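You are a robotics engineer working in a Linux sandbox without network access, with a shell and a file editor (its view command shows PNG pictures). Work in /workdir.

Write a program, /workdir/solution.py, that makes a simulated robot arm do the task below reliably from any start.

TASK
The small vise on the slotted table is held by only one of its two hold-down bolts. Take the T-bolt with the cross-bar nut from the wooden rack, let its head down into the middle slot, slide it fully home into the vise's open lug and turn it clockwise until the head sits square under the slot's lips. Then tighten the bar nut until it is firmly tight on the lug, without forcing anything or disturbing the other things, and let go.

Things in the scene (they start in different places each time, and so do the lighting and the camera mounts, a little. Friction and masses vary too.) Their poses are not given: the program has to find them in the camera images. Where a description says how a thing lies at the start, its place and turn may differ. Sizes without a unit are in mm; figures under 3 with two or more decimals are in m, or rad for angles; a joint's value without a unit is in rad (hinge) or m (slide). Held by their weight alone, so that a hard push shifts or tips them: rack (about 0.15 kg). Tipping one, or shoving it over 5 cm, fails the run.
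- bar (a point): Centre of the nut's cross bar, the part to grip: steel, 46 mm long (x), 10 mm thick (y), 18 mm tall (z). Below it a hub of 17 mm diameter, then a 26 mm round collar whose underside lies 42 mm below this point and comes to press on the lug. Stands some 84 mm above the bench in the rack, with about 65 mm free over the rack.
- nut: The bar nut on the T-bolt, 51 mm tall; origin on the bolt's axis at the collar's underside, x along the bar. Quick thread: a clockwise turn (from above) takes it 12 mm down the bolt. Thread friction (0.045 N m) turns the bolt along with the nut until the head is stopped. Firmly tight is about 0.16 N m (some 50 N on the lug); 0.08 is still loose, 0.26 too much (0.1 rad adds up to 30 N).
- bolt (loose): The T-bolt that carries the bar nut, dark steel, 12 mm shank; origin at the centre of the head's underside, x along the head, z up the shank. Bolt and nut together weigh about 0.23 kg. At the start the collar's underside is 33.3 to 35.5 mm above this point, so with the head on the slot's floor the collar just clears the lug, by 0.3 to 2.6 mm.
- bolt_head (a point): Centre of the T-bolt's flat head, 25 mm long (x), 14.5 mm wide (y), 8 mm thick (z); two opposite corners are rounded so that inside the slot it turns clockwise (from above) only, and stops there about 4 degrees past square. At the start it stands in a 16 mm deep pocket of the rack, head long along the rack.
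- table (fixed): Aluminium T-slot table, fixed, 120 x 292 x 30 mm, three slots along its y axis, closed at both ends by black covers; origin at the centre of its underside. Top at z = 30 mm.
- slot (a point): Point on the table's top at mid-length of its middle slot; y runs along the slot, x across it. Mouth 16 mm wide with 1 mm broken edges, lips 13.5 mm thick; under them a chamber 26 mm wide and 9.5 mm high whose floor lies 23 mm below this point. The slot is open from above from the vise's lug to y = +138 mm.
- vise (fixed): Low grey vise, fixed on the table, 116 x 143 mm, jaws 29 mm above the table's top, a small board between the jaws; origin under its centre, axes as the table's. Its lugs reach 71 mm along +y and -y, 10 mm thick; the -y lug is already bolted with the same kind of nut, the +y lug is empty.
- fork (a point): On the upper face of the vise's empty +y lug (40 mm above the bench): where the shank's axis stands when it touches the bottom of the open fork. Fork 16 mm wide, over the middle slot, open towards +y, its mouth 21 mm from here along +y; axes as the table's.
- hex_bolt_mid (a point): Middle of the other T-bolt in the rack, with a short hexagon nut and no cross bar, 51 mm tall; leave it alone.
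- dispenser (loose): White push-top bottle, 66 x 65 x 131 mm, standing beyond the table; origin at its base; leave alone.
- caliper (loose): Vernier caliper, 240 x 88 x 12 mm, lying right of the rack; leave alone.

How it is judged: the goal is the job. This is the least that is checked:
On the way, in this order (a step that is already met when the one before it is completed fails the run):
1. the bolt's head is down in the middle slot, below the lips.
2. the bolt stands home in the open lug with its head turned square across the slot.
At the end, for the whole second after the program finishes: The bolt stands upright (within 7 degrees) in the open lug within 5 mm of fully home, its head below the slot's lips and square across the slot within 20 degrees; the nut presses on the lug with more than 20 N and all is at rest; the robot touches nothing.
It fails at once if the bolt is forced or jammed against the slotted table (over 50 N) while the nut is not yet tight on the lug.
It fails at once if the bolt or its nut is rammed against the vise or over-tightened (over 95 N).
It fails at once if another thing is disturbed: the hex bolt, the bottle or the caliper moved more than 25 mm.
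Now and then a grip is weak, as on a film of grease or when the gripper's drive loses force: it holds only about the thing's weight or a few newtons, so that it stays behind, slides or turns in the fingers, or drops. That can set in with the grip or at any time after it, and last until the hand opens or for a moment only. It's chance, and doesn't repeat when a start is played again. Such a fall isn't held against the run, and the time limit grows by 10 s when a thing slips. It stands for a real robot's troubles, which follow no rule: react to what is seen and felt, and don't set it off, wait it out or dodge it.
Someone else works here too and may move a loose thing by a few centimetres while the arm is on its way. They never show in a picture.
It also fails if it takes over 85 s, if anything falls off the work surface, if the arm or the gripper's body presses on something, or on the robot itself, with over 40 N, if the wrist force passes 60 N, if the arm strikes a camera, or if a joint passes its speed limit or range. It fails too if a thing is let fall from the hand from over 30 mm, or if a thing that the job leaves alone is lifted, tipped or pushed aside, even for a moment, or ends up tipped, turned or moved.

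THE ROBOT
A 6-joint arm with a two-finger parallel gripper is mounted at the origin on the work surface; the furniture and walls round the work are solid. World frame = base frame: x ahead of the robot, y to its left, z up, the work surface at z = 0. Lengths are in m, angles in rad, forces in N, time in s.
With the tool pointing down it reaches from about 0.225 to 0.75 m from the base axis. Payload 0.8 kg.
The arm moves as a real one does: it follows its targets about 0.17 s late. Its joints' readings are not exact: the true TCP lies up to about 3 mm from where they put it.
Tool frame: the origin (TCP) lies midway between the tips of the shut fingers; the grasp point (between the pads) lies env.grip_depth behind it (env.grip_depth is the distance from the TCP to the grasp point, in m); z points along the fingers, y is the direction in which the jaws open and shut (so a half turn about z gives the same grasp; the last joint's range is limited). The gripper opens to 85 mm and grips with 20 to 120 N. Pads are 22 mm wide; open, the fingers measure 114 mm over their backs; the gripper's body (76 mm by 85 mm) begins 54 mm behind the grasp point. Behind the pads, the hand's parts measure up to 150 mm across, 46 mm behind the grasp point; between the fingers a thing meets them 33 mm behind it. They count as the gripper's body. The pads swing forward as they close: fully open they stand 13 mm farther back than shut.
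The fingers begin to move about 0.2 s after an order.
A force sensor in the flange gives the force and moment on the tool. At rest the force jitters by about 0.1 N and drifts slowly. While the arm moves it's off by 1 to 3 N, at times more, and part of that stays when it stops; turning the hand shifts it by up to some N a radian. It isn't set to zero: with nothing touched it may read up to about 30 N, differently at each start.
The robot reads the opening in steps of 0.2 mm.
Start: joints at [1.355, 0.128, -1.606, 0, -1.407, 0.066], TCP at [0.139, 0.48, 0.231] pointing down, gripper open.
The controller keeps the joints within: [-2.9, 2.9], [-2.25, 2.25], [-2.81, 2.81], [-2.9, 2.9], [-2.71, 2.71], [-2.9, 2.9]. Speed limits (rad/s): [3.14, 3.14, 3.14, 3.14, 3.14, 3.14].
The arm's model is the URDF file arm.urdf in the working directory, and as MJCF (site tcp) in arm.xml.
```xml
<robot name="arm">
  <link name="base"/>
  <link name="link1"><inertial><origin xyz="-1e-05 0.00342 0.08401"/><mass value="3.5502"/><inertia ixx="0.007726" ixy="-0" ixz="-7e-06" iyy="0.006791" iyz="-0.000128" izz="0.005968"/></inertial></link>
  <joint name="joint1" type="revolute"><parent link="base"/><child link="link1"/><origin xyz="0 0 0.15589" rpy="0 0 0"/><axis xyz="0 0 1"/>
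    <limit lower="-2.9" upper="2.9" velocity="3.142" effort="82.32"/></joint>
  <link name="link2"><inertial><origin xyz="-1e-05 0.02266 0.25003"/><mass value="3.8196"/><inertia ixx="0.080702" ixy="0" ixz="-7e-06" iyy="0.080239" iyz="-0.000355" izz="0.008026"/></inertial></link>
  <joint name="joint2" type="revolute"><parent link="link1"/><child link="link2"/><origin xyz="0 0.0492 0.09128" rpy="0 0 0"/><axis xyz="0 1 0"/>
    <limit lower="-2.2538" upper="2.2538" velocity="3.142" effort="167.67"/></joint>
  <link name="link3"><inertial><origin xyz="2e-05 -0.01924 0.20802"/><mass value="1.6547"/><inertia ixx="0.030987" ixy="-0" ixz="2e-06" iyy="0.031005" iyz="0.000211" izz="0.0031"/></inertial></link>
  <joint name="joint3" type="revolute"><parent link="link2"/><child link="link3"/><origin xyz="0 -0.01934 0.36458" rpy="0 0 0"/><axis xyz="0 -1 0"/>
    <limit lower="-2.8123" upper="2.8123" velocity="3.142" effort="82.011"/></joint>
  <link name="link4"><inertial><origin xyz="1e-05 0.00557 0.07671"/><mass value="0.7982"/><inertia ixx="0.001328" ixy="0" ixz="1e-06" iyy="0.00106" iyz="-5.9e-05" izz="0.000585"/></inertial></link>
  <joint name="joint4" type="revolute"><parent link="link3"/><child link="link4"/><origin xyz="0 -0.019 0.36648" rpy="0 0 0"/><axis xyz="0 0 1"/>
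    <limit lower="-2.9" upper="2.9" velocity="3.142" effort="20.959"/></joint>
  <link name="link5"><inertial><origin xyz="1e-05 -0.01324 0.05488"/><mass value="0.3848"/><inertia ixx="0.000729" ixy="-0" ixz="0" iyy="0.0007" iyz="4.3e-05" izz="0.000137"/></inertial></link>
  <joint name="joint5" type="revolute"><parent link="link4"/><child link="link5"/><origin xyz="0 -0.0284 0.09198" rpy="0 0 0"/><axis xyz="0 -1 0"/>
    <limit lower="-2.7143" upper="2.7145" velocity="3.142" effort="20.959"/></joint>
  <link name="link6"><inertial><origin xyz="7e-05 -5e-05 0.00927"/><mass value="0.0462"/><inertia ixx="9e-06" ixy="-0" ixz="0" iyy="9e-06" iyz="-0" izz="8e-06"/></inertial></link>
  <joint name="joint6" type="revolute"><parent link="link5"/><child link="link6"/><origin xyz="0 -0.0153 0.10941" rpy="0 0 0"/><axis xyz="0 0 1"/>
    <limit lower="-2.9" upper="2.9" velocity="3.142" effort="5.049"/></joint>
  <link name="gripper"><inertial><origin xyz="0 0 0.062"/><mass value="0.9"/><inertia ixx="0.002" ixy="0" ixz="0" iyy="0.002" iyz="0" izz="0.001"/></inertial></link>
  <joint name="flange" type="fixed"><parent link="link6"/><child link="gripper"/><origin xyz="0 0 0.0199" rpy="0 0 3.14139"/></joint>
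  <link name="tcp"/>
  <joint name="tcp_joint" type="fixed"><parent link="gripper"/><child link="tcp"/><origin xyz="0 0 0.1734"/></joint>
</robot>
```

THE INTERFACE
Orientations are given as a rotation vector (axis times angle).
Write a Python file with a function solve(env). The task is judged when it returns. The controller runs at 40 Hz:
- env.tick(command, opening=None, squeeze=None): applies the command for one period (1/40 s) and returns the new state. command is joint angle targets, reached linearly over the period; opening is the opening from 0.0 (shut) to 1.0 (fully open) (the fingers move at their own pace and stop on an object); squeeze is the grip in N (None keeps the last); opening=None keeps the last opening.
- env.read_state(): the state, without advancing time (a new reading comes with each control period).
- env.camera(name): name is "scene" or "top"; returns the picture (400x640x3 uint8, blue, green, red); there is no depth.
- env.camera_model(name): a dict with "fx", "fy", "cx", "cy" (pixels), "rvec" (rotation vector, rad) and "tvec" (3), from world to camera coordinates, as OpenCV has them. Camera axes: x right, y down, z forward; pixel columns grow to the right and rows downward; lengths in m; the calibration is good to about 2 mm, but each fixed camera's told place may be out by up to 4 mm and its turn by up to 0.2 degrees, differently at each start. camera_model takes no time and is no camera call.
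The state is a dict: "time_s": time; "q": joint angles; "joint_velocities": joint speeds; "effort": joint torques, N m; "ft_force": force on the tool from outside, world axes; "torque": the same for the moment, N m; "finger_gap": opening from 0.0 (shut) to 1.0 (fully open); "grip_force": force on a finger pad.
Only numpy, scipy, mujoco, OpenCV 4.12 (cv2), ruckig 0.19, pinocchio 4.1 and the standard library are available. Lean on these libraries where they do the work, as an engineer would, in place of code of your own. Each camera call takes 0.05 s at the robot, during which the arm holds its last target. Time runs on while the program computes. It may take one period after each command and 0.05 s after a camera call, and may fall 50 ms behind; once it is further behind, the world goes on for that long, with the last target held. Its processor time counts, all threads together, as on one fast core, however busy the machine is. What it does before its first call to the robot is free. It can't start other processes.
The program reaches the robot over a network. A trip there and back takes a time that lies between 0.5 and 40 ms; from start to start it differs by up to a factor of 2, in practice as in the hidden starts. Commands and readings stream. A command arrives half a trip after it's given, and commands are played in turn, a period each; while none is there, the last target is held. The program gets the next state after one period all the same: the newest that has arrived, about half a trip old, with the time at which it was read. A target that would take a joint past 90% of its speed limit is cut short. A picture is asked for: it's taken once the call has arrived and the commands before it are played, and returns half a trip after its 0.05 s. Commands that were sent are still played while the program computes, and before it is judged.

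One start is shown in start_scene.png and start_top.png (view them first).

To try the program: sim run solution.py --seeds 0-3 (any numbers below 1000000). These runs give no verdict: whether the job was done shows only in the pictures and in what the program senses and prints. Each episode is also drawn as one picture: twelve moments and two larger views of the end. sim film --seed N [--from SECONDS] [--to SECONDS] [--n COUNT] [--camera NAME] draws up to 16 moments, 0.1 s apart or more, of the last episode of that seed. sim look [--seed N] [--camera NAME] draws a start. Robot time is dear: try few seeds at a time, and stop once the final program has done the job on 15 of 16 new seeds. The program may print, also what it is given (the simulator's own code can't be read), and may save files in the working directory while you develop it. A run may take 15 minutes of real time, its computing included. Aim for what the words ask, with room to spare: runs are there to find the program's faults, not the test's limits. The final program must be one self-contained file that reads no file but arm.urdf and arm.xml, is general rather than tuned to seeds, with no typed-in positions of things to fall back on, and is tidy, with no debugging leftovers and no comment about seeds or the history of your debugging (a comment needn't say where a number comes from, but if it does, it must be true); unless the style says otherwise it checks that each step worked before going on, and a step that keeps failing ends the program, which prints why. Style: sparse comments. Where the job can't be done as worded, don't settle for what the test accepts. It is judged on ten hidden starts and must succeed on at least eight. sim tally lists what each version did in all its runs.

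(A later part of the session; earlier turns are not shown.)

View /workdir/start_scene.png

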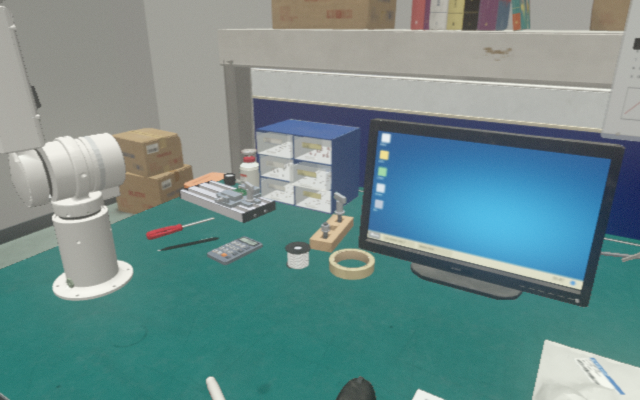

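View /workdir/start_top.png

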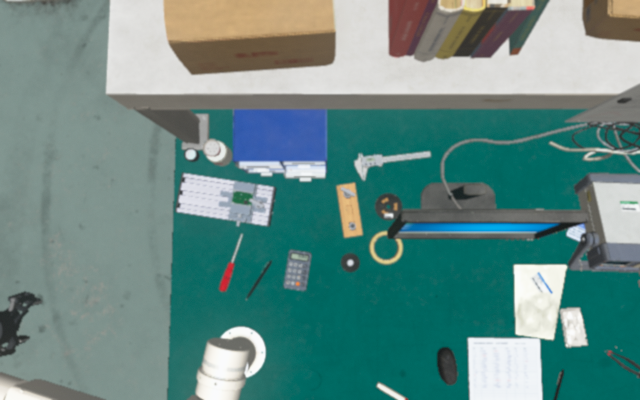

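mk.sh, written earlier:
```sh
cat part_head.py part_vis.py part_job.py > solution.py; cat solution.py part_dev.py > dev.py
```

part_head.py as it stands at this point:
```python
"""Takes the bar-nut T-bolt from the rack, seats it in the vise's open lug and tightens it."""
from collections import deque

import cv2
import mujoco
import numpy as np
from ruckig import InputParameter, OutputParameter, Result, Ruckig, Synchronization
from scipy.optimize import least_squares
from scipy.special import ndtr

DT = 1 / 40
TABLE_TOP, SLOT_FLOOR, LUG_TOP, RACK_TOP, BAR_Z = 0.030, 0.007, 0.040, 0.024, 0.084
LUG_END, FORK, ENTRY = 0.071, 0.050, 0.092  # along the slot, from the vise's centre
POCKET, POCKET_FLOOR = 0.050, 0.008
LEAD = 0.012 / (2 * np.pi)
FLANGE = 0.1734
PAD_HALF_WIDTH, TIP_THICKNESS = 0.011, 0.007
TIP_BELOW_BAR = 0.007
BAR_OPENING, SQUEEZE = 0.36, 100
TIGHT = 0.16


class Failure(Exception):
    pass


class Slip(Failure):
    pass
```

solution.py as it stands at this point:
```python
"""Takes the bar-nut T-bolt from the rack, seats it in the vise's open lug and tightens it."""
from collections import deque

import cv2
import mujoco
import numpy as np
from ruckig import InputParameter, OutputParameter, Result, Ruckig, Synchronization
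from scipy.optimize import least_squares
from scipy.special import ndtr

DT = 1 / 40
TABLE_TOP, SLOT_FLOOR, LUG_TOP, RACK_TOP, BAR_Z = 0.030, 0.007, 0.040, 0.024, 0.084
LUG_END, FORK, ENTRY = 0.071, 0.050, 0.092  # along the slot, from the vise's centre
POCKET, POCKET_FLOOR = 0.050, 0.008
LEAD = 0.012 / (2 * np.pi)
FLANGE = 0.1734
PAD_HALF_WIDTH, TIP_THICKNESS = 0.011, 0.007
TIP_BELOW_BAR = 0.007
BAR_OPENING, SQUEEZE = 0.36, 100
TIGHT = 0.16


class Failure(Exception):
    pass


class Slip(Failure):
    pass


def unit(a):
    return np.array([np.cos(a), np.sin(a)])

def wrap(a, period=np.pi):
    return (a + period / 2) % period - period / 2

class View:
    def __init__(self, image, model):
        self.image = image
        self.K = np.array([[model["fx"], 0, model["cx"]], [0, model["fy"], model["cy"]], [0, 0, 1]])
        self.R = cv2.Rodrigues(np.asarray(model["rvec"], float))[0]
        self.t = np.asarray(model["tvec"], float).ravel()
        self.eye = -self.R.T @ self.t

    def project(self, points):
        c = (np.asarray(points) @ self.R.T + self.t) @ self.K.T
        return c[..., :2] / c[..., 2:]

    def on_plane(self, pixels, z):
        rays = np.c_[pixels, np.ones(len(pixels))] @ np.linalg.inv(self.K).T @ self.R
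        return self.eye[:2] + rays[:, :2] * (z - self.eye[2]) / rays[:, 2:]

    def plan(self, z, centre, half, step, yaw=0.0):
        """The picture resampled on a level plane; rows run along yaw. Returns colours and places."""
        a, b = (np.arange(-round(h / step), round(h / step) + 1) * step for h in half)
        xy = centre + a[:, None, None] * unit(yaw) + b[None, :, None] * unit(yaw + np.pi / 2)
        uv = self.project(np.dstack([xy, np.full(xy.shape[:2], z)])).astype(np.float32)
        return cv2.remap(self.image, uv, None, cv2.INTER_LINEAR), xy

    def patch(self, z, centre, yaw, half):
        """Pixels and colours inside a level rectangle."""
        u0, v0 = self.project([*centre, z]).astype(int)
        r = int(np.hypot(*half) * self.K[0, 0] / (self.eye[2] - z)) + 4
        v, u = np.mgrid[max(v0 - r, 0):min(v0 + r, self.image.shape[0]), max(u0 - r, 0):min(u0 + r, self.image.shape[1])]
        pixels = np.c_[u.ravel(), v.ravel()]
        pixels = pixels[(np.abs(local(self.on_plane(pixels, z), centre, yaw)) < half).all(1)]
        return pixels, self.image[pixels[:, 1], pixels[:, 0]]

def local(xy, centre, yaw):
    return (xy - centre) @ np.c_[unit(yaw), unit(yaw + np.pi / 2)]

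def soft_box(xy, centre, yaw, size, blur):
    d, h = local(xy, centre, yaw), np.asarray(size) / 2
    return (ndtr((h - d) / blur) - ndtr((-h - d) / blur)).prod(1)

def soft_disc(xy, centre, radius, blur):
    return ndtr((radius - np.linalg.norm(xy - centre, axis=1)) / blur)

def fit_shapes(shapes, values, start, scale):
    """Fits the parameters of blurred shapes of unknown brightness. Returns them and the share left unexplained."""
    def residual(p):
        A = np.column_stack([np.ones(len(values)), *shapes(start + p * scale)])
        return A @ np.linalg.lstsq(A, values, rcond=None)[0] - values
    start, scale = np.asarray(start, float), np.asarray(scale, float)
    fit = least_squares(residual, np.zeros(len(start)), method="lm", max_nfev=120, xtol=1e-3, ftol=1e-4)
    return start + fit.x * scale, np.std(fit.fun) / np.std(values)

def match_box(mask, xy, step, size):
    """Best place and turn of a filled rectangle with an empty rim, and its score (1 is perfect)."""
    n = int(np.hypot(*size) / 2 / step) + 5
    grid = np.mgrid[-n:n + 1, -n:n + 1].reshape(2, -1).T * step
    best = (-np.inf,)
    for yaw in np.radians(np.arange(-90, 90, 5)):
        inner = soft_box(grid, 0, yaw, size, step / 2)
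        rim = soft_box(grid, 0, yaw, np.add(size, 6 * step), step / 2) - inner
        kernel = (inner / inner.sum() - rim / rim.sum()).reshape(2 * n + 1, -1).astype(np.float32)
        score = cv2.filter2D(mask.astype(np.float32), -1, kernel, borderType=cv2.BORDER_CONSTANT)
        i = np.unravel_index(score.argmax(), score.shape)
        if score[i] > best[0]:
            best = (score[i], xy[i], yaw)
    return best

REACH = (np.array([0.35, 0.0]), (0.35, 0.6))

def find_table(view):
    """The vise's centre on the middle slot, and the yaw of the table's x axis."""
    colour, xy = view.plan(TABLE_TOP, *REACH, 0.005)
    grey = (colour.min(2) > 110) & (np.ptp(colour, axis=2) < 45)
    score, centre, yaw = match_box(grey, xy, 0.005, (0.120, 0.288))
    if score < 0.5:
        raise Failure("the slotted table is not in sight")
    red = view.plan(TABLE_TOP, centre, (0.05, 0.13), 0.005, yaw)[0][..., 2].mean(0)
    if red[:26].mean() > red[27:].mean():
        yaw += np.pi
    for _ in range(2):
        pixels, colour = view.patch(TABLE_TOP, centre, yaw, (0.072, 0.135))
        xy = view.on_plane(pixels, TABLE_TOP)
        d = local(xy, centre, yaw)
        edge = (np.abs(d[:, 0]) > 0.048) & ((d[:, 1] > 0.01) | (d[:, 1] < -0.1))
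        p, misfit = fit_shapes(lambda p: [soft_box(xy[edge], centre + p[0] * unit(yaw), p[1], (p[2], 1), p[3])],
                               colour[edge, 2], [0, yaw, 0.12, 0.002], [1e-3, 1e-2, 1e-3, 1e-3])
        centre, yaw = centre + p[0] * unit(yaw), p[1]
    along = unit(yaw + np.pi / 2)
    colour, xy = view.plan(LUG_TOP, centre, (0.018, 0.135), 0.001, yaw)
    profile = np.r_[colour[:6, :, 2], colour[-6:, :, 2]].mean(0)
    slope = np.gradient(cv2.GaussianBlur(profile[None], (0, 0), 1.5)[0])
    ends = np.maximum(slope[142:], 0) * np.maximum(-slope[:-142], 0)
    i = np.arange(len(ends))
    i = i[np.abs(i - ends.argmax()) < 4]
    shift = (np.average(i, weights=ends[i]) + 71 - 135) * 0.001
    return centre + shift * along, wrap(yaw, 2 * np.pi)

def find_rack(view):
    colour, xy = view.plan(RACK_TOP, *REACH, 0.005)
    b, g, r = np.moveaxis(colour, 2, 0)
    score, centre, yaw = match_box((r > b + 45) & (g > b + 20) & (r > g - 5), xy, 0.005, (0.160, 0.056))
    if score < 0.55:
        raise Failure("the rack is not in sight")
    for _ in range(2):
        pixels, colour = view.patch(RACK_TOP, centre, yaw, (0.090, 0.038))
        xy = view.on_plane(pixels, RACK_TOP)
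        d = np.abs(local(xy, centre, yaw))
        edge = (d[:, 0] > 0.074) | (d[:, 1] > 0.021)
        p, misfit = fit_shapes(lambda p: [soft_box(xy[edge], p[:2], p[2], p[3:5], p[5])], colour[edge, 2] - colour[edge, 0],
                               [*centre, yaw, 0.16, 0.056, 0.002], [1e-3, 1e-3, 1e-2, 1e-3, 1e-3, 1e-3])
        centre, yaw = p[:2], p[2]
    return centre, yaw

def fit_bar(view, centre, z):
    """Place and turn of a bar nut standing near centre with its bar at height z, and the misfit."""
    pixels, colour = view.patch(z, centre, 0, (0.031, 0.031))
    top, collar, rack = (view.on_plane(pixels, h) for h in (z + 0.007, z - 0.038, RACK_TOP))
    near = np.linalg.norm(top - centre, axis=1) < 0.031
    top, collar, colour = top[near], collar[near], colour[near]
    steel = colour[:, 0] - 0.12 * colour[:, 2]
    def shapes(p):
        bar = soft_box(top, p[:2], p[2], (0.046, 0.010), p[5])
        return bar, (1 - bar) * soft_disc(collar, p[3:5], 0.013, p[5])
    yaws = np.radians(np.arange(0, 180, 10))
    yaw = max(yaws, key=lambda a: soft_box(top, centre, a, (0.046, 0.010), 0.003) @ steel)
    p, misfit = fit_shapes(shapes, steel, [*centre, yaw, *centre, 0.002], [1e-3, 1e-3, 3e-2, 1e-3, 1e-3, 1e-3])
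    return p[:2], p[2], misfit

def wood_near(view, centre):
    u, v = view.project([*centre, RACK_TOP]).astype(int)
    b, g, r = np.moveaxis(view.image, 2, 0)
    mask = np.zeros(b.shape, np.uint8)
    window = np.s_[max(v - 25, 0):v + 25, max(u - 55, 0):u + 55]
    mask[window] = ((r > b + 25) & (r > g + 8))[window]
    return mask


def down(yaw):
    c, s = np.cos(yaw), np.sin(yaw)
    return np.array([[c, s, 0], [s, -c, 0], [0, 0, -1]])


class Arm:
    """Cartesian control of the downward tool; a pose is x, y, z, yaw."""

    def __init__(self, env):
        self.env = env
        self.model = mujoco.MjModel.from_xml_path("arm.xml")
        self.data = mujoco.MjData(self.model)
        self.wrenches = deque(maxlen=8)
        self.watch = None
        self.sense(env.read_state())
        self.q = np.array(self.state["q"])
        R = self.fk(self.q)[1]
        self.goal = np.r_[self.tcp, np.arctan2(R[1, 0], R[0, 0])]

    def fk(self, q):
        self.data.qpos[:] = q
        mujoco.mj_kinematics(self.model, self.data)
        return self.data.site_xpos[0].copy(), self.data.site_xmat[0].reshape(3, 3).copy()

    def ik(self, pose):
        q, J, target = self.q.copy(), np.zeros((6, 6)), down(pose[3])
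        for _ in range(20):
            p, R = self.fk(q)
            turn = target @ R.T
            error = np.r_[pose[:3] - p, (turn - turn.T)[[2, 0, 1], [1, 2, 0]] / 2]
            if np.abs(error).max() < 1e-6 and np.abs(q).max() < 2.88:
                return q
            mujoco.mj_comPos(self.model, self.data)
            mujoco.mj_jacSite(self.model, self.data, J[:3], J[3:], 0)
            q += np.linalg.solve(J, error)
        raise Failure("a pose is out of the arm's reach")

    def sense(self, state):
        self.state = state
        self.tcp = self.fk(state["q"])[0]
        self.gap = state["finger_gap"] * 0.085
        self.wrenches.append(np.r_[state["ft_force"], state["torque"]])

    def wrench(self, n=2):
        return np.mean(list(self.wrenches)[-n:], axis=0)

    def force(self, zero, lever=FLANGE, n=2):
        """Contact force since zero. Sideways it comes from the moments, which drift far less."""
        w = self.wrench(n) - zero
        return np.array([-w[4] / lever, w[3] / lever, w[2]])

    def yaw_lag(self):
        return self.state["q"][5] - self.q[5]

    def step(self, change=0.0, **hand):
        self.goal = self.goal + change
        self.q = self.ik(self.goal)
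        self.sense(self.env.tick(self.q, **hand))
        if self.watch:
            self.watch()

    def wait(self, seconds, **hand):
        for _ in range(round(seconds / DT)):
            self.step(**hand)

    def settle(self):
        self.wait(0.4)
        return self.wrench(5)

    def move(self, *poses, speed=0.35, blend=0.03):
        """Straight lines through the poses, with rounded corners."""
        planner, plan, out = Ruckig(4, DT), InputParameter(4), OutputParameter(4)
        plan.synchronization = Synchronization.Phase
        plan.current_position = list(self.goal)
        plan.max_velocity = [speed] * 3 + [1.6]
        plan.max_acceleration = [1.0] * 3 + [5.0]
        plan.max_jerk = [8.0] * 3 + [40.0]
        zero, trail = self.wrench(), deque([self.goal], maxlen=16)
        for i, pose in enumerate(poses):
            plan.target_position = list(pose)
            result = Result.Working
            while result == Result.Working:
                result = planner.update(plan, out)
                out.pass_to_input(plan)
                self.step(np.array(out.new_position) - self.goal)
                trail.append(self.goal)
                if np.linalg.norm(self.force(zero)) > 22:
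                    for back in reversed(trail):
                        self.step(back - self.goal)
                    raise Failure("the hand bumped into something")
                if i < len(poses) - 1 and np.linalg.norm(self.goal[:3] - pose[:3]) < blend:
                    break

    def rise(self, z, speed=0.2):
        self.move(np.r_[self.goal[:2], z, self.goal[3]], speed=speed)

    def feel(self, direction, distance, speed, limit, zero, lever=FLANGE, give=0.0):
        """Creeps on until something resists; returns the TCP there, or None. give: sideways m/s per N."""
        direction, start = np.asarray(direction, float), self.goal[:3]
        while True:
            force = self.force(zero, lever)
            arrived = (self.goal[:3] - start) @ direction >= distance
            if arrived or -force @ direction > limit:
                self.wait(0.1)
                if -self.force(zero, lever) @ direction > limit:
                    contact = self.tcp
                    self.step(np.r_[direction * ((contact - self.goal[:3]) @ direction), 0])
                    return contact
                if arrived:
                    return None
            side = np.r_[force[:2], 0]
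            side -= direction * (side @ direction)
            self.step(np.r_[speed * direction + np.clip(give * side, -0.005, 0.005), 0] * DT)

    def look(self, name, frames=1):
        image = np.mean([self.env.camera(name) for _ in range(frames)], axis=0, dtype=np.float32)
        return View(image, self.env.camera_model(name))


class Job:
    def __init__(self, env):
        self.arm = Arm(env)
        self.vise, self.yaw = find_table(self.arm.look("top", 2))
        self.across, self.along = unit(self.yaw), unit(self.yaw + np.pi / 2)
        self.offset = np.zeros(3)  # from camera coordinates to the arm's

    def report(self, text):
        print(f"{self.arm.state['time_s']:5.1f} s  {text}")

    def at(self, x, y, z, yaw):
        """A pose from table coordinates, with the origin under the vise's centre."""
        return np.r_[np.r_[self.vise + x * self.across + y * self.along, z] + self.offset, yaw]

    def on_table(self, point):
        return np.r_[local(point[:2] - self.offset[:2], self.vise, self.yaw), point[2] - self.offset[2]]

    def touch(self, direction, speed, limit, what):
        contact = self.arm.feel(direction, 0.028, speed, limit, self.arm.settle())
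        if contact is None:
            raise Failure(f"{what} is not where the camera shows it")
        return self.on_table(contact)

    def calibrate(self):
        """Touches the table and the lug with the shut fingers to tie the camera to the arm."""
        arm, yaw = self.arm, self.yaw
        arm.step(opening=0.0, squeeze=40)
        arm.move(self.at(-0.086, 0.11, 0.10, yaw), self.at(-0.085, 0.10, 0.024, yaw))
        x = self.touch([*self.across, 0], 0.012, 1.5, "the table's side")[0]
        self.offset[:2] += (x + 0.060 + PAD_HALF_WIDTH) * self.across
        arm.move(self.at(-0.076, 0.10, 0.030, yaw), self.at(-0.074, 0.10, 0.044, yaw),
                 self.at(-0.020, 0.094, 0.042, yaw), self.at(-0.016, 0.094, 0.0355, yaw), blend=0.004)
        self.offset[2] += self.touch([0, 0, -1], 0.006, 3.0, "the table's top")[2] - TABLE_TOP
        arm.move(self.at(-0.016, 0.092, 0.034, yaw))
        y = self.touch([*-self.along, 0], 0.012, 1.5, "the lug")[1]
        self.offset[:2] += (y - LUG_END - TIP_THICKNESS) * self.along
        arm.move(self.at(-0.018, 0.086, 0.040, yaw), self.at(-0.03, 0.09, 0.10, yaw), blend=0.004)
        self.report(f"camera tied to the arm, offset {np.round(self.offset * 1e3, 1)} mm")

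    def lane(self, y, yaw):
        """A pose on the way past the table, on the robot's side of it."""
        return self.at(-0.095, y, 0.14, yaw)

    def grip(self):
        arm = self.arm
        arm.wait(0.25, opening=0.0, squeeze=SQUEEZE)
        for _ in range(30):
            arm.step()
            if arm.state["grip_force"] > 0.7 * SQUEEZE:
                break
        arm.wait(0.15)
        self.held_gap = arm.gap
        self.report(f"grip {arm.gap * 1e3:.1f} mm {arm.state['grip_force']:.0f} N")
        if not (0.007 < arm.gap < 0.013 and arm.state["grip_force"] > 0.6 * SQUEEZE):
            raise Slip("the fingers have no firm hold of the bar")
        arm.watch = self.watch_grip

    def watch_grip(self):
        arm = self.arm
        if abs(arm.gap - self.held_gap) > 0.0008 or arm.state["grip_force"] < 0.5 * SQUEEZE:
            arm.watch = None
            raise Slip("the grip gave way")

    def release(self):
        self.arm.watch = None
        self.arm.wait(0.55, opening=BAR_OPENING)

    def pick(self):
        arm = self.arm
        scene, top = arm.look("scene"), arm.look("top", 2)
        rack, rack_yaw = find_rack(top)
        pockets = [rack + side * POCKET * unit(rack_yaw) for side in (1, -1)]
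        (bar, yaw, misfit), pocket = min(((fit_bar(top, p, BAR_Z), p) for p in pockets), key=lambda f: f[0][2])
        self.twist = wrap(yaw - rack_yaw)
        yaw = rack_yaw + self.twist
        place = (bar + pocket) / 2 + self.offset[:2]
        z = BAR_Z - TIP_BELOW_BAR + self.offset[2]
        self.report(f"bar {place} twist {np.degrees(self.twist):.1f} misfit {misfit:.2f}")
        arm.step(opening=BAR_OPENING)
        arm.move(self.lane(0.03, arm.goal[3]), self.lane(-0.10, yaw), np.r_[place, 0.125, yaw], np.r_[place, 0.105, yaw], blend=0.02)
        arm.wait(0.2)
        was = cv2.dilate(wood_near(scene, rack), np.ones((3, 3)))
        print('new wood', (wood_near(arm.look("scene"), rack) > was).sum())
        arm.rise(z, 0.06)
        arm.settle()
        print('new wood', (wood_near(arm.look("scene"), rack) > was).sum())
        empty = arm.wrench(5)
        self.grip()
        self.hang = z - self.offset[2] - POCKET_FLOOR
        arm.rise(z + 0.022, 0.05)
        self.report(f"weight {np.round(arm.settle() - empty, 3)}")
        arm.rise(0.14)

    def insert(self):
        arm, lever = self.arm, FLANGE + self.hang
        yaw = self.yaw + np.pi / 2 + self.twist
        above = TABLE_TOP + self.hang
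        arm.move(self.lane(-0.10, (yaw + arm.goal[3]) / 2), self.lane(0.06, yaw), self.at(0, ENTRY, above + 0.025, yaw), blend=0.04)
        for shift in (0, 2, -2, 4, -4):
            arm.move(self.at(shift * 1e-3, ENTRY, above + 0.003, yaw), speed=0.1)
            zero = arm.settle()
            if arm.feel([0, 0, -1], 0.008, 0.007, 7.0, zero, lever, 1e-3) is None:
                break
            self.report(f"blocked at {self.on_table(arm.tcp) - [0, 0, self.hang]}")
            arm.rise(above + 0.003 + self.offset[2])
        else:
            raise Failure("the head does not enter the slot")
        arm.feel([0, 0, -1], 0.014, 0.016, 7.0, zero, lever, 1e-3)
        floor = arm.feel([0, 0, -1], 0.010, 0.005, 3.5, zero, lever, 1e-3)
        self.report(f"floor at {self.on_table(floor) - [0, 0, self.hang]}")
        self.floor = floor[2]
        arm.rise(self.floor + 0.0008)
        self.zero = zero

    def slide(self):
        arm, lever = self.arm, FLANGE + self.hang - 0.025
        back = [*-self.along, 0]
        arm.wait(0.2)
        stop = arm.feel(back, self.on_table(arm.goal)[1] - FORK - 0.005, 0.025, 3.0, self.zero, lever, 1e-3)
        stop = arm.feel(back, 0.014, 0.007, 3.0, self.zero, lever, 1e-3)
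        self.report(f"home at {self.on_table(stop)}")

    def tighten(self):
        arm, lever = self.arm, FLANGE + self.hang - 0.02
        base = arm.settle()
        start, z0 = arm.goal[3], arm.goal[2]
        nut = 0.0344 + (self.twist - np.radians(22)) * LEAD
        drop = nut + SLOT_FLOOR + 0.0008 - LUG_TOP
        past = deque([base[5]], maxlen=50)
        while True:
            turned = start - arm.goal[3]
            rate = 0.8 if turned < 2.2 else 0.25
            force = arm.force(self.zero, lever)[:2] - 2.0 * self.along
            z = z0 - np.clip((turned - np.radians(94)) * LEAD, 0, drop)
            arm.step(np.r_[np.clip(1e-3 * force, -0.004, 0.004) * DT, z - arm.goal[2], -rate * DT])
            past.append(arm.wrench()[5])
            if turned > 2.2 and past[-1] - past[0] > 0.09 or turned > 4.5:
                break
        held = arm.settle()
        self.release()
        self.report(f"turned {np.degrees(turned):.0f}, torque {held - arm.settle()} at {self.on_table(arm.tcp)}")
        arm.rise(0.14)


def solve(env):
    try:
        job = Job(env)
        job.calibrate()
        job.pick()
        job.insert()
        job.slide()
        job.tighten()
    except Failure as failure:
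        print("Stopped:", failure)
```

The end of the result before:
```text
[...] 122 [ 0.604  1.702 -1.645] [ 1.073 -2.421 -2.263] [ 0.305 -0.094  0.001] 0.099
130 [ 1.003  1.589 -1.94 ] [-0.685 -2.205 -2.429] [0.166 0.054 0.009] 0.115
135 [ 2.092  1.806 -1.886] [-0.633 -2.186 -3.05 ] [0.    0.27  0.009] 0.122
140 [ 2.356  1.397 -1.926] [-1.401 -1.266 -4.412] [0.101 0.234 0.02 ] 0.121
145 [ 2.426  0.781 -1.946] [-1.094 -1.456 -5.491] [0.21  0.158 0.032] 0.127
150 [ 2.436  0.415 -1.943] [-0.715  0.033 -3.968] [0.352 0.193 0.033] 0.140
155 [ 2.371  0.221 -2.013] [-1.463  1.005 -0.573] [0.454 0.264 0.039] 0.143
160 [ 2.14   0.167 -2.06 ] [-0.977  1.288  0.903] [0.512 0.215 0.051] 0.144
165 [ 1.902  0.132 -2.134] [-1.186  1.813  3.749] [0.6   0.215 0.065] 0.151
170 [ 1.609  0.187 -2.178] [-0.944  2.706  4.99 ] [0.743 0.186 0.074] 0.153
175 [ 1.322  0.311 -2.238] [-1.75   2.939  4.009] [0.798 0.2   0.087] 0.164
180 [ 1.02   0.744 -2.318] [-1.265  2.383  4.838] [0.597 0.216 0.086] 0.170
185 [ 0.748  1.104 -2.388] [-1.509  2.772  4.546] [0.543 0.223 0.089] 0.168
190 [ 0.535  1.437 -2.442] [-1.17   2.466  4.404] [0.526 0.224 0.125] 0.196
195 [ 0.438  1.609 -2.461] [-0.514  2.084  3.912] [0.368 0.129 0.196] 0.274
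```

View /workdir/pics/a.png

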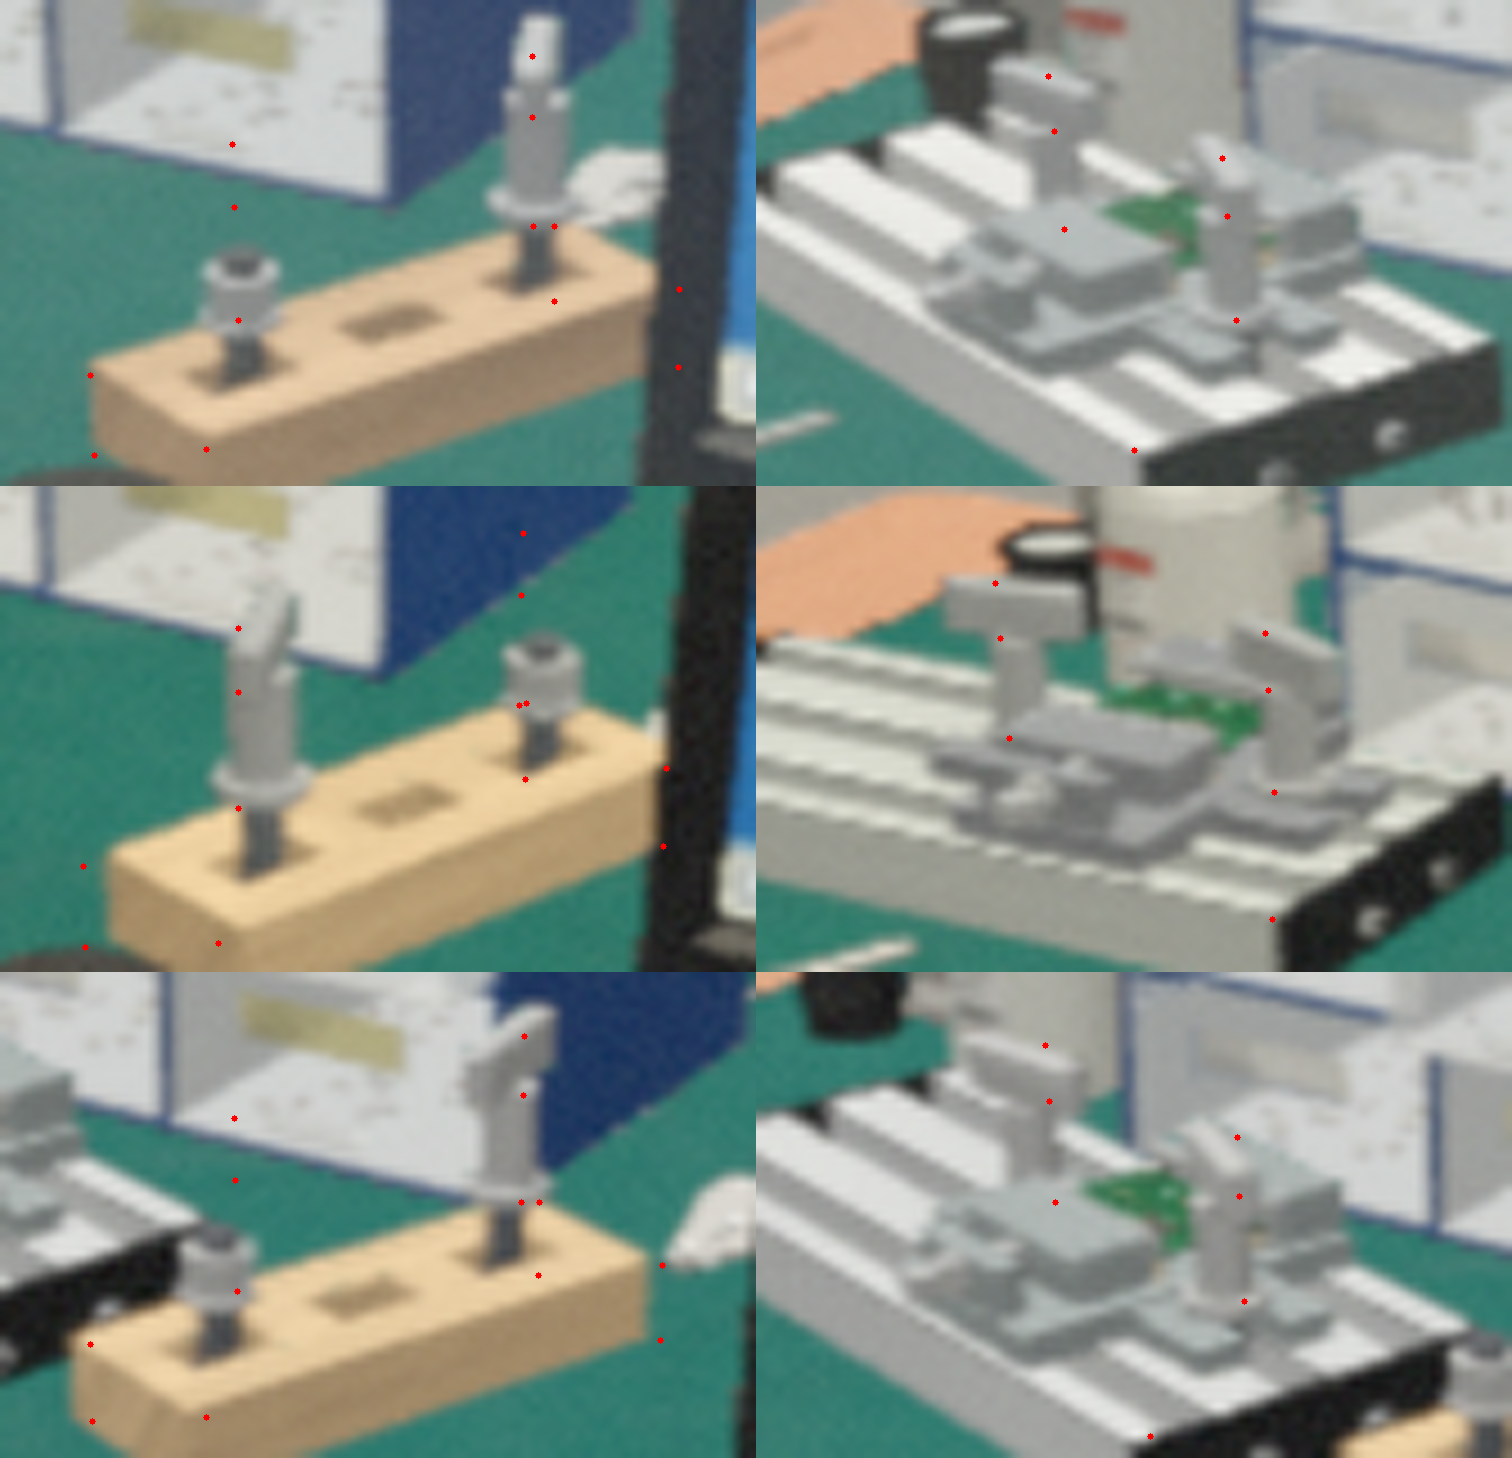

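```bash
cd /workdir; python - <<'E'
h=open('part_head.py').read()
a,b=h.index('TABLE_TOP, SLOT'),h.index('\n\nclass Failure')
h=h[:a]+'''TABLE_TOP, SLOT_FLOOR, LUG_TOP, RACK_TOP, POCKET_FLOOR = 0.030, 0.007, 0.040, 0.028, 0.0115
LUG_END, FORK, ENTRY = 0.071, 0.050, 0.092  # along the slot, from the vise's centre
POCKET = 0.050  # from the rack's centre
COLLAR, CLAMPED_COLLAR = 0.0344, 0.0315  # collar above the head's underside
BAR, GRIP = 0.042, 0.0335  # bar's centre and fingertips above the collar
HOVER = 0.0008  # head above the slot's floor
LEAD = 0.012 / (2 * np.pi)
HEAD_STOP = np.radians(94)
CLAMP_ANGLE = np.radians(-162)  # bar against the slot where the nut begins to clamp
FLANGE, PAD_HALF_WIDTH, TIP_THICKNESS = 0.1734, 0.011, 0.007
TRAVEL_Z = 0.142
BAR_OPENING, SQUEEZE = 0.36, 100
TIGHT = 0.16
DOWN = (0, 0, -1)
'''+h[b:]
open('part_head.py','w').write(h)
j=open('part_job.py').read()
j=j[:j.index('    def lane(')]+'''    def lane(self, y, yaw):
        """A pose on the way past the table, on the robot's side of it."""
        return self.at(-0.095, y, TRAVEL_Z, yaw)

    def grip(self):
        """Closes on the bar of a standing bolt and proves the hold by pressing down. Returns the empty hand's wrench."""
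        arm = self.arm
        empty = arm.settle()
        arm.wait(0.25, opening=0.0, squeeze=SQUEEZE)
        for _ in range(20):
            arm.step()
            if arm.state["grip_force"] > 0.7 * SQUEEZE:
                break
        arm.wait(0.15)
        self.held_gap = arm.gap
        if not (0.007 < arm.gap < 0.012 and arm.state["grip_force"] > 0.6 * SQUEEZE):
            raise Slip(f"no firm hold of the bar ({arm.gap * 1e3:.1f} mm, {arm.state['grip_force']:.0f} N)")
        if arm.feel(DOWN, 0.0015, 0.004, 5.5, empty) is None:
            raise Slip("the bar slides in the fingers")
        arm.watch = self.watch_grip
        return empty

    def watch_grip(self):
        arm = self.arm
        if abs(arm.gap - self.held_gap) > 0.0008 or arm.state["grip_force"] < 0.5 * SQUEEZE:
            arm.watch = None
            raise Slip("the grip gave way")

    def watch_loss(self):
        if self.arm.gap < 0.005:
            self.arm.watch = None
            raise Slip("the bolt fell from the hand")

    def release(self):
        self.arm.watch = None
        self.arm.wait(0.45, opening=BAR_OPENING)

    def withdraw(self):
        """Opens the hand and takes it where it hides nothing from the cameras."""
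        arm = self.arm
        self.release()
        arm.rise(TRAVEL_Z)
        arm.move(self.lane(min(self.on_table(arm.goal)[1] + 0.12, -0.02), arm.goal[3]))
        arm.wait(0.2)

    def pick(self):
        arm = self.arm
        scene, top = arm.look("scene"), arm.look("top", 2)
        rack, rack_yaw = find_rack(top)
        pockets = [rack + side * POCKET * unit(rack_yaw) for side in (1, -1)]
        fits = [(*fit_bar(top, pocket, POCKET_FLOOR + COLLAR + BAR), pocket) for pocket in pockets]
        bar, yaw, misfit, pocket = min(fits, key=lambda fit: fit[2])
        if misfit > 0.36:
            raise Failure("the bolt is not in the rack")
        self.twist = wrap(yaw - rack_yaw - 0.4) + 0.4
        yaw = rack_yaw + self.twist
        place = (bar + pocket) / 2 + self.offset[:2]
        self.hang = self.collar(0) + GRIP
        z = POCKET_FLOOR + self.hang + self.offset[2]
        wood = cv2.dilate(wood_near(scene, rack), np.ones((3, 3)))
        print(f"bar {place} twist {np.degrees(self.twist):.1f} misfit {misfit:.2f}")

        def check_rack():
            if (wood_near(arm.look("scene"), rack) > wood).sum() > 12:
                raise Slip("the rack was moved")

        arm.step(opening=BAR_OPENING)
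        way = [self.lane(y, yaw) for y in (0.03, -0.10) if y < self.on_table(arm.goal)[1]]
        arm.move(*way, np.r_[place, z + 0.05, yaw], np.r_[place, z + 0.026, yaw], blend=0.02)
        arm.wait(0.1)
        check_rack()
        if arm.feel(DOWN, 0.026, 0.03, 5.0, arm.wrench()) is not None:
            raise Slip("the fingers met the bar")
        arm.rise(z)
        check_rack()
        empty = self.grip()
        arm.rise(z + 0.008, 0.05)
        weight = (empty - arm.settle())[2]
        if weight < 1.0:
            raise Slip("the bolt stayed in the rack")
        arm.watch = self.watch_loss
        self.report(f"bolt picked, weight {weight:.1f} N")

    def insert(self):
        arm, lever = self.arm, FLANGE + self.hang
        yaw = self.yaw + np.pi / 2 + self.twist
        above = TABLE_TOP + self.hang
        arm.move(np.r_[arm.goal[:2], TRAVEL_Z, arm.goal[3]], self.lane(-0.10, (yaw + arm.goal[3]) / 2),
                 self.lane(0.06, yaw), self.at(0, ENTRY, above + 0.032, yaw), self.at(0, ENTRY, above + 0.017, yaw), blend=0.025)
        for shift in (2, -2, 4, -4, 6, -6, 0):
            zero = arm.settle()
            stop = arm.feel(DOWN, arm.goal[2] - self.offset[2] - (SLOT_FLOOR + self.hang + 0.002), 0.012, 7.0, zero, lever, 1e-3)
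            if stop is None or self.on_table(stop)[2] < above - 0.006:
                break
            self.report("the head stands on the slot's edge")
            arm.rise(stop[2] + 0.003)
            arm.move(self.at(shift * 1e-3, ENTRY, self.on_table(arm.goal)[2], yaw))
        else:
            raise Failure("the head does not enter the slot")
        floor = arm.feel(DOWN, 0.005, 0.005, 3.5, zero, lever, 1e-3)
        error = self.on_table(arm.tcp)[2] - self.hang - SLOT_FLOOR
        self.report(f"head on the slot's floor, {error * 1e3:+.1f} mm from the expected height")
        self.hang += error
        self.zero = zero
        self.holding = floor is not None and abs(error) < 0.0015
        self.slack = 0.0

    def turned(self):
        """How far the bar has turned clockwise since the head entered the slot."""
        return self.yaw + np.pi / 2 + self.twist - self.arm.goal[3]

    def collar(self, turned):
        """The collar's height above the head's underside."""
        return CLAMPED_COLLAR + LEAD * (self.twist - max(turned, HEAD_STOP) - CLAMP_ANGLE)

    def collar_z(self, lift):
        return max(LUG_TOP, SLOT_FLOOR + lift + self.collar(self.turned()))

    def regrip(self):
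        """Lets the bolt stand free in the slot and grips it afresh."""
        arm = self.arm
        self.release()
        arm.rise(self.collar_z(0) + GRIP + self.offset[2])
        self.zero = self.grip()
        self.hang = self.collar(0) + GRIP

    def slide_home(self):
        arm, lever = self.arm, FLANGE + self.hang - 0.025
        back = [*-self.along, 0]
        arm.watch = self.watch_grip
        arm.rise(self.collar_z(HOVER) + self.hang - self.collar(0) + self.offset[2])
        arm.wait(0.15)
        arm.feel(back, self.on_table(arm.goal)[1] - FORK - 0.005, 0.025, 3.0, self.zero, lever, 1e-3)
        stop = arm.feel(back, self.on_table(arm.goal)[1] - FORK + 0.005, 0.007, 3.0, self.zero, lever, 1e-3)
        if stop is None:
            raise Slip("the bolt gives way in the fingers")
        error = self.on_table(stop)[1] - FORK
        if error > 0.003:
            raise Slip(f"the bolt stops {error * 1e3:.0f} mm short of home")
        self.report(f"bolt home, {error * 1e3:+.1f} mm from the expected place")

    def turn(self, rate, push=0.0):
        """One period of turning clockwise, following the thread down and yielding to the bolt."""
        arm = self.arm
        force = arm.force(self.zero, FLANGE + self.hang - 0.02)
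        give = np.clip(6e-4 * (force[:2] - push * self.along), -0.003, 0.003)
        lift = 8e-5 * (force[2] - np.clip(force[2], -4.0, 1.0))
        sinking = self.turned() > HEAD_STOP and self.collar_z(HOVER - 0.0003) > LUG_TOP
        arm.step(np.r_[give, lift - sinking * LEAD * rate, -rate] * DT)

    def turn_snug(self):
        """Turns the head square and runs the nut down until it is about to clamp."""
        arm = self.arm
        torques = [arm.wrench()[5]]
        while (left := self.twist - CLAMP_ANGLE - 0.05 - self.turned()) > 0:
            self.turn(np.clip(1.2 * left, 0.25, 0.8), 1.5 * (self.turned() < HEAD_STOP))
            torques.append(arm.wrench()[5])
            if torques[-1] - min(torques[-60:]) > 0.10:
                break
        arm.wait(0.2)
        self.report(f"head square and nut run down after {np.degrees(self.turned()):.0f} degrees")

    def tighten(self):
        arm = self.arm
        for _ in range(20):
            self.turn(0.0)
        for rate, torque in ((0.15, 0.65 * TIGHT), (0.06, TIGHT - 0.01)):
            while arm.wrench(4)[5] - self.zero[5] < torque:
                self.turn(rate)
                if self.turned() > self.twist - CLAMP_ANGLE + 1.0:
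                    raise Failure("the nut does not come tight")
        held = arm.settle()
        self.release()
        free = arm.settle()
        self.report(f"nut tight at {(held - free)[5]:.3f} N m")
        print(np.round(held - free, 2), np.degrees(self.turned() - self.twist), self.on_table(arm.tcp))

    def run(self):
        self.calibrate()
        for _ in range(4):
            try:
                self.pick()
                self.insert()
                break
            except Slip as slip:
                self.report(slip)
                self.withdraw()
        else:
            raise Failure("the bolt could not be brought to the slot")
        fresh, snug = self.holding, False
        for _ in range(5):
            try:
                if not fresh:
                    self.regrip()
                fresh = False
                if not snug:
                    self.slide_home()
                    self.turn_snug()
                    snug = True
                    self.regrip()
                self.tighten()
                break
            except Slip as slip:
                self.report(slip)
        self.arm.rise(TRAVEL_Z)


def solve(env):
    try:
        Job(env).run()
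    except Failure as failure:
        print("Stopped:", failure)
'''
open('part_job.py','w').write(j)
E
sh mk.sh; sim run dev.py --seeds 3-8
```

```text
seed 3: ran (36.28 s, 0.17 s of it while the program computed)
  peaks (forces smoothed over 0.04 s; joint_speed as a share of its limit): {'wrist_N': 12.27, 'joint_speed': 0.38}
  printed:
    log 452_2445
      9.8 s  camera tied to the arm, offset [-1.4  2.8 -1.1] mm
    bar [ 0.38016927 -0.23683322] twist -4.9 misfit 0.32
     15.3 s  bolt picked, weight 2.3 N
     22.3 s  head on the slot's floor, +0.6 mm from the expected height
     25.0 s  bolt home, +1.7 mm from the expected place
     29.5 s  head square and nut run down after 154 degrees
     34.2 s  nut tight at 0.166 N m
    [-2.04 -1.76  0.82 -0.47  0.5   0.17] 167.76834880742882 [0.00260766 0.05059086 0.07486099]
seed 4: ran (37.28 s, 0.25 s of it while the program computed)
  peaks (forces smoothed over 0.04 s; joint_speed as a share of its limit): {'wrist_N': 11.72, 'joint_speed': 0.39}
  printed:
    log 452_2442
     10.6 s  camera tied to the arm, offset [ 0.4 -3.4 -1.1] mm
    bar [ 0.37637675 -0.21426939] twist -5.3 misfit 0.15
     16.2 s  bolt picked, weight 2.8 N
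     23.0 s  head on the slot's floor, +0.5 mm from the expected height
     25.9 s  bolt home, +0.3 mm from the expected place
     30.5 s  head square and nut run down after 154 degrees
     35.2 s  nut tight at 0.159 N m
    [-2.63  0.27  1.59  0.01  0.6   0.16] 167.77346035541962 [0.00256577 0.05151253 0.07484201]
seed 5: ran (56.22 s, 0.25 s of it while the program computed)
  peaks (forces smoothed over 0.04 s; joint_speed as a share of its limit): {'wrist_N': 12.56, 'joint_speed': 0.51}
  printed:
    log 452_2454
     10.1 s  camera tied to the arm, offset [-2.6 -0.7 -1.1] mm
    bar [ 0.46672269 -0.27823281] twist 40.6 misfit 0.19
     16.4 s  bolt picked, weight 3.0 N
     23.3 s  head on the slot's floor, +0.5 mm from the expected height
     26.3 s  bolt home, -0.8 mm from the expected place
     27.5 s  head square and nut run down after 45 degrees
    Stopped: the nut does not come tight
seed 6: ran (39.28 s, 0.23 s of it while the program computed)
  peaks (forces smoothed over 0.04 s; joint_speed as a share of its limit): {'wrist_N': 12.55, 'joint_speed': 0.51}
  printed:
    log 452_2708
     10.1 s  camera tied to the arm, offset [-0.4  0.4 -1.1] mm
    bar [ 0.46336435 -0.27549881] twist 49.9 misfit 0.15
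     16.8 s  bolt picked, weight 2.9 N
     23.7 s  head on the slot's floor, +0.4 mm from the expected height
     26.7 s  bolt home, -0.3 mm from the expected place
     31.3 s  head square and nut run down after 193 degrees
     37.2 s  nut tight at 0.107 N m
    [-1.94  0.68 -5.27  0.07  0.22  0.11] 159.30236262747925 [0.00136808 0.05101603 0.07534173]
seed 7: ran (38.68 s, 0.21 s of it while the program computed)
  peaks (forces smoothed over 0.04 s; joint_speed as a share of its limit): {'wrist_N': 11.46, 'joint_speed': 0.48}
  printed:
    log 452_2703
     10.1 s  camera tied to the arm, offset [ 0.7  0.3 -1.1] mm
    bar [ 0.39563799 -0.28329161] twist 48.4 misfit 0.14
     16.3 s  bolt picked, weight 3.2 N
     23.3 s  head on the slot's floor, +0.5 mm from the expected height
     26.2 s  bolt home, +0.4 mm from the expected place
     31.9 s  head square and nut run down after 208 degrees
     36.6 s  nut tight at 0.161 N m
    [-2.23 -1.67  0.62 -0.35  0.51  0.16] 168.06539553133533 [0.00217388 0.05097964 0.07492698]
seed 8: ran (38.24 s, 0.33 s of it while the program computed)
  peaks (forces smoothed over 0.04 s; joint_speed as a share of its limit): {'wrist_N': 13.03, 'joint_speed': 0.54}
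  printed:
    log 452_2506
     10.0 s  camera tied to the arm, offset [-1.2  1.4 -1.1] mm
    bar [ 0.35818244 -0.2633895 ] twist 47.8 misfit 0.17
     15.9 s  bolt picked, weight 2.4 N
     22.7 s  head on the slot's floor, +0.4 mm from the expected height
     25.7 s  bolt home, -0.6 mm from the expected place
     31.4 s  head square and nut run down after 207 degrees
     36.1 s  nut tight at 0.150 N m
    [-1.35 -1.62 -1.88 -0.43  0.32  0.15] 167.00916022311702 [0.0019223  0.05195861 0.07515236]
seed 3 drawn, picture: /workdir/pics/film_26_3.png
seed 4 drawn, picture: /workdir/pics/film_26_4.png
seed 5 drawn, picture: /workdir/pics/film_26_5.png
seed 6 drawn, picture: /workdir/pics/film_26_6.png
seed 7 drawn, picture: /workdir/pics/film_26_7.png
seed 8 drawn, picture: /workdir/pics/film_26_8.png
6 run
```

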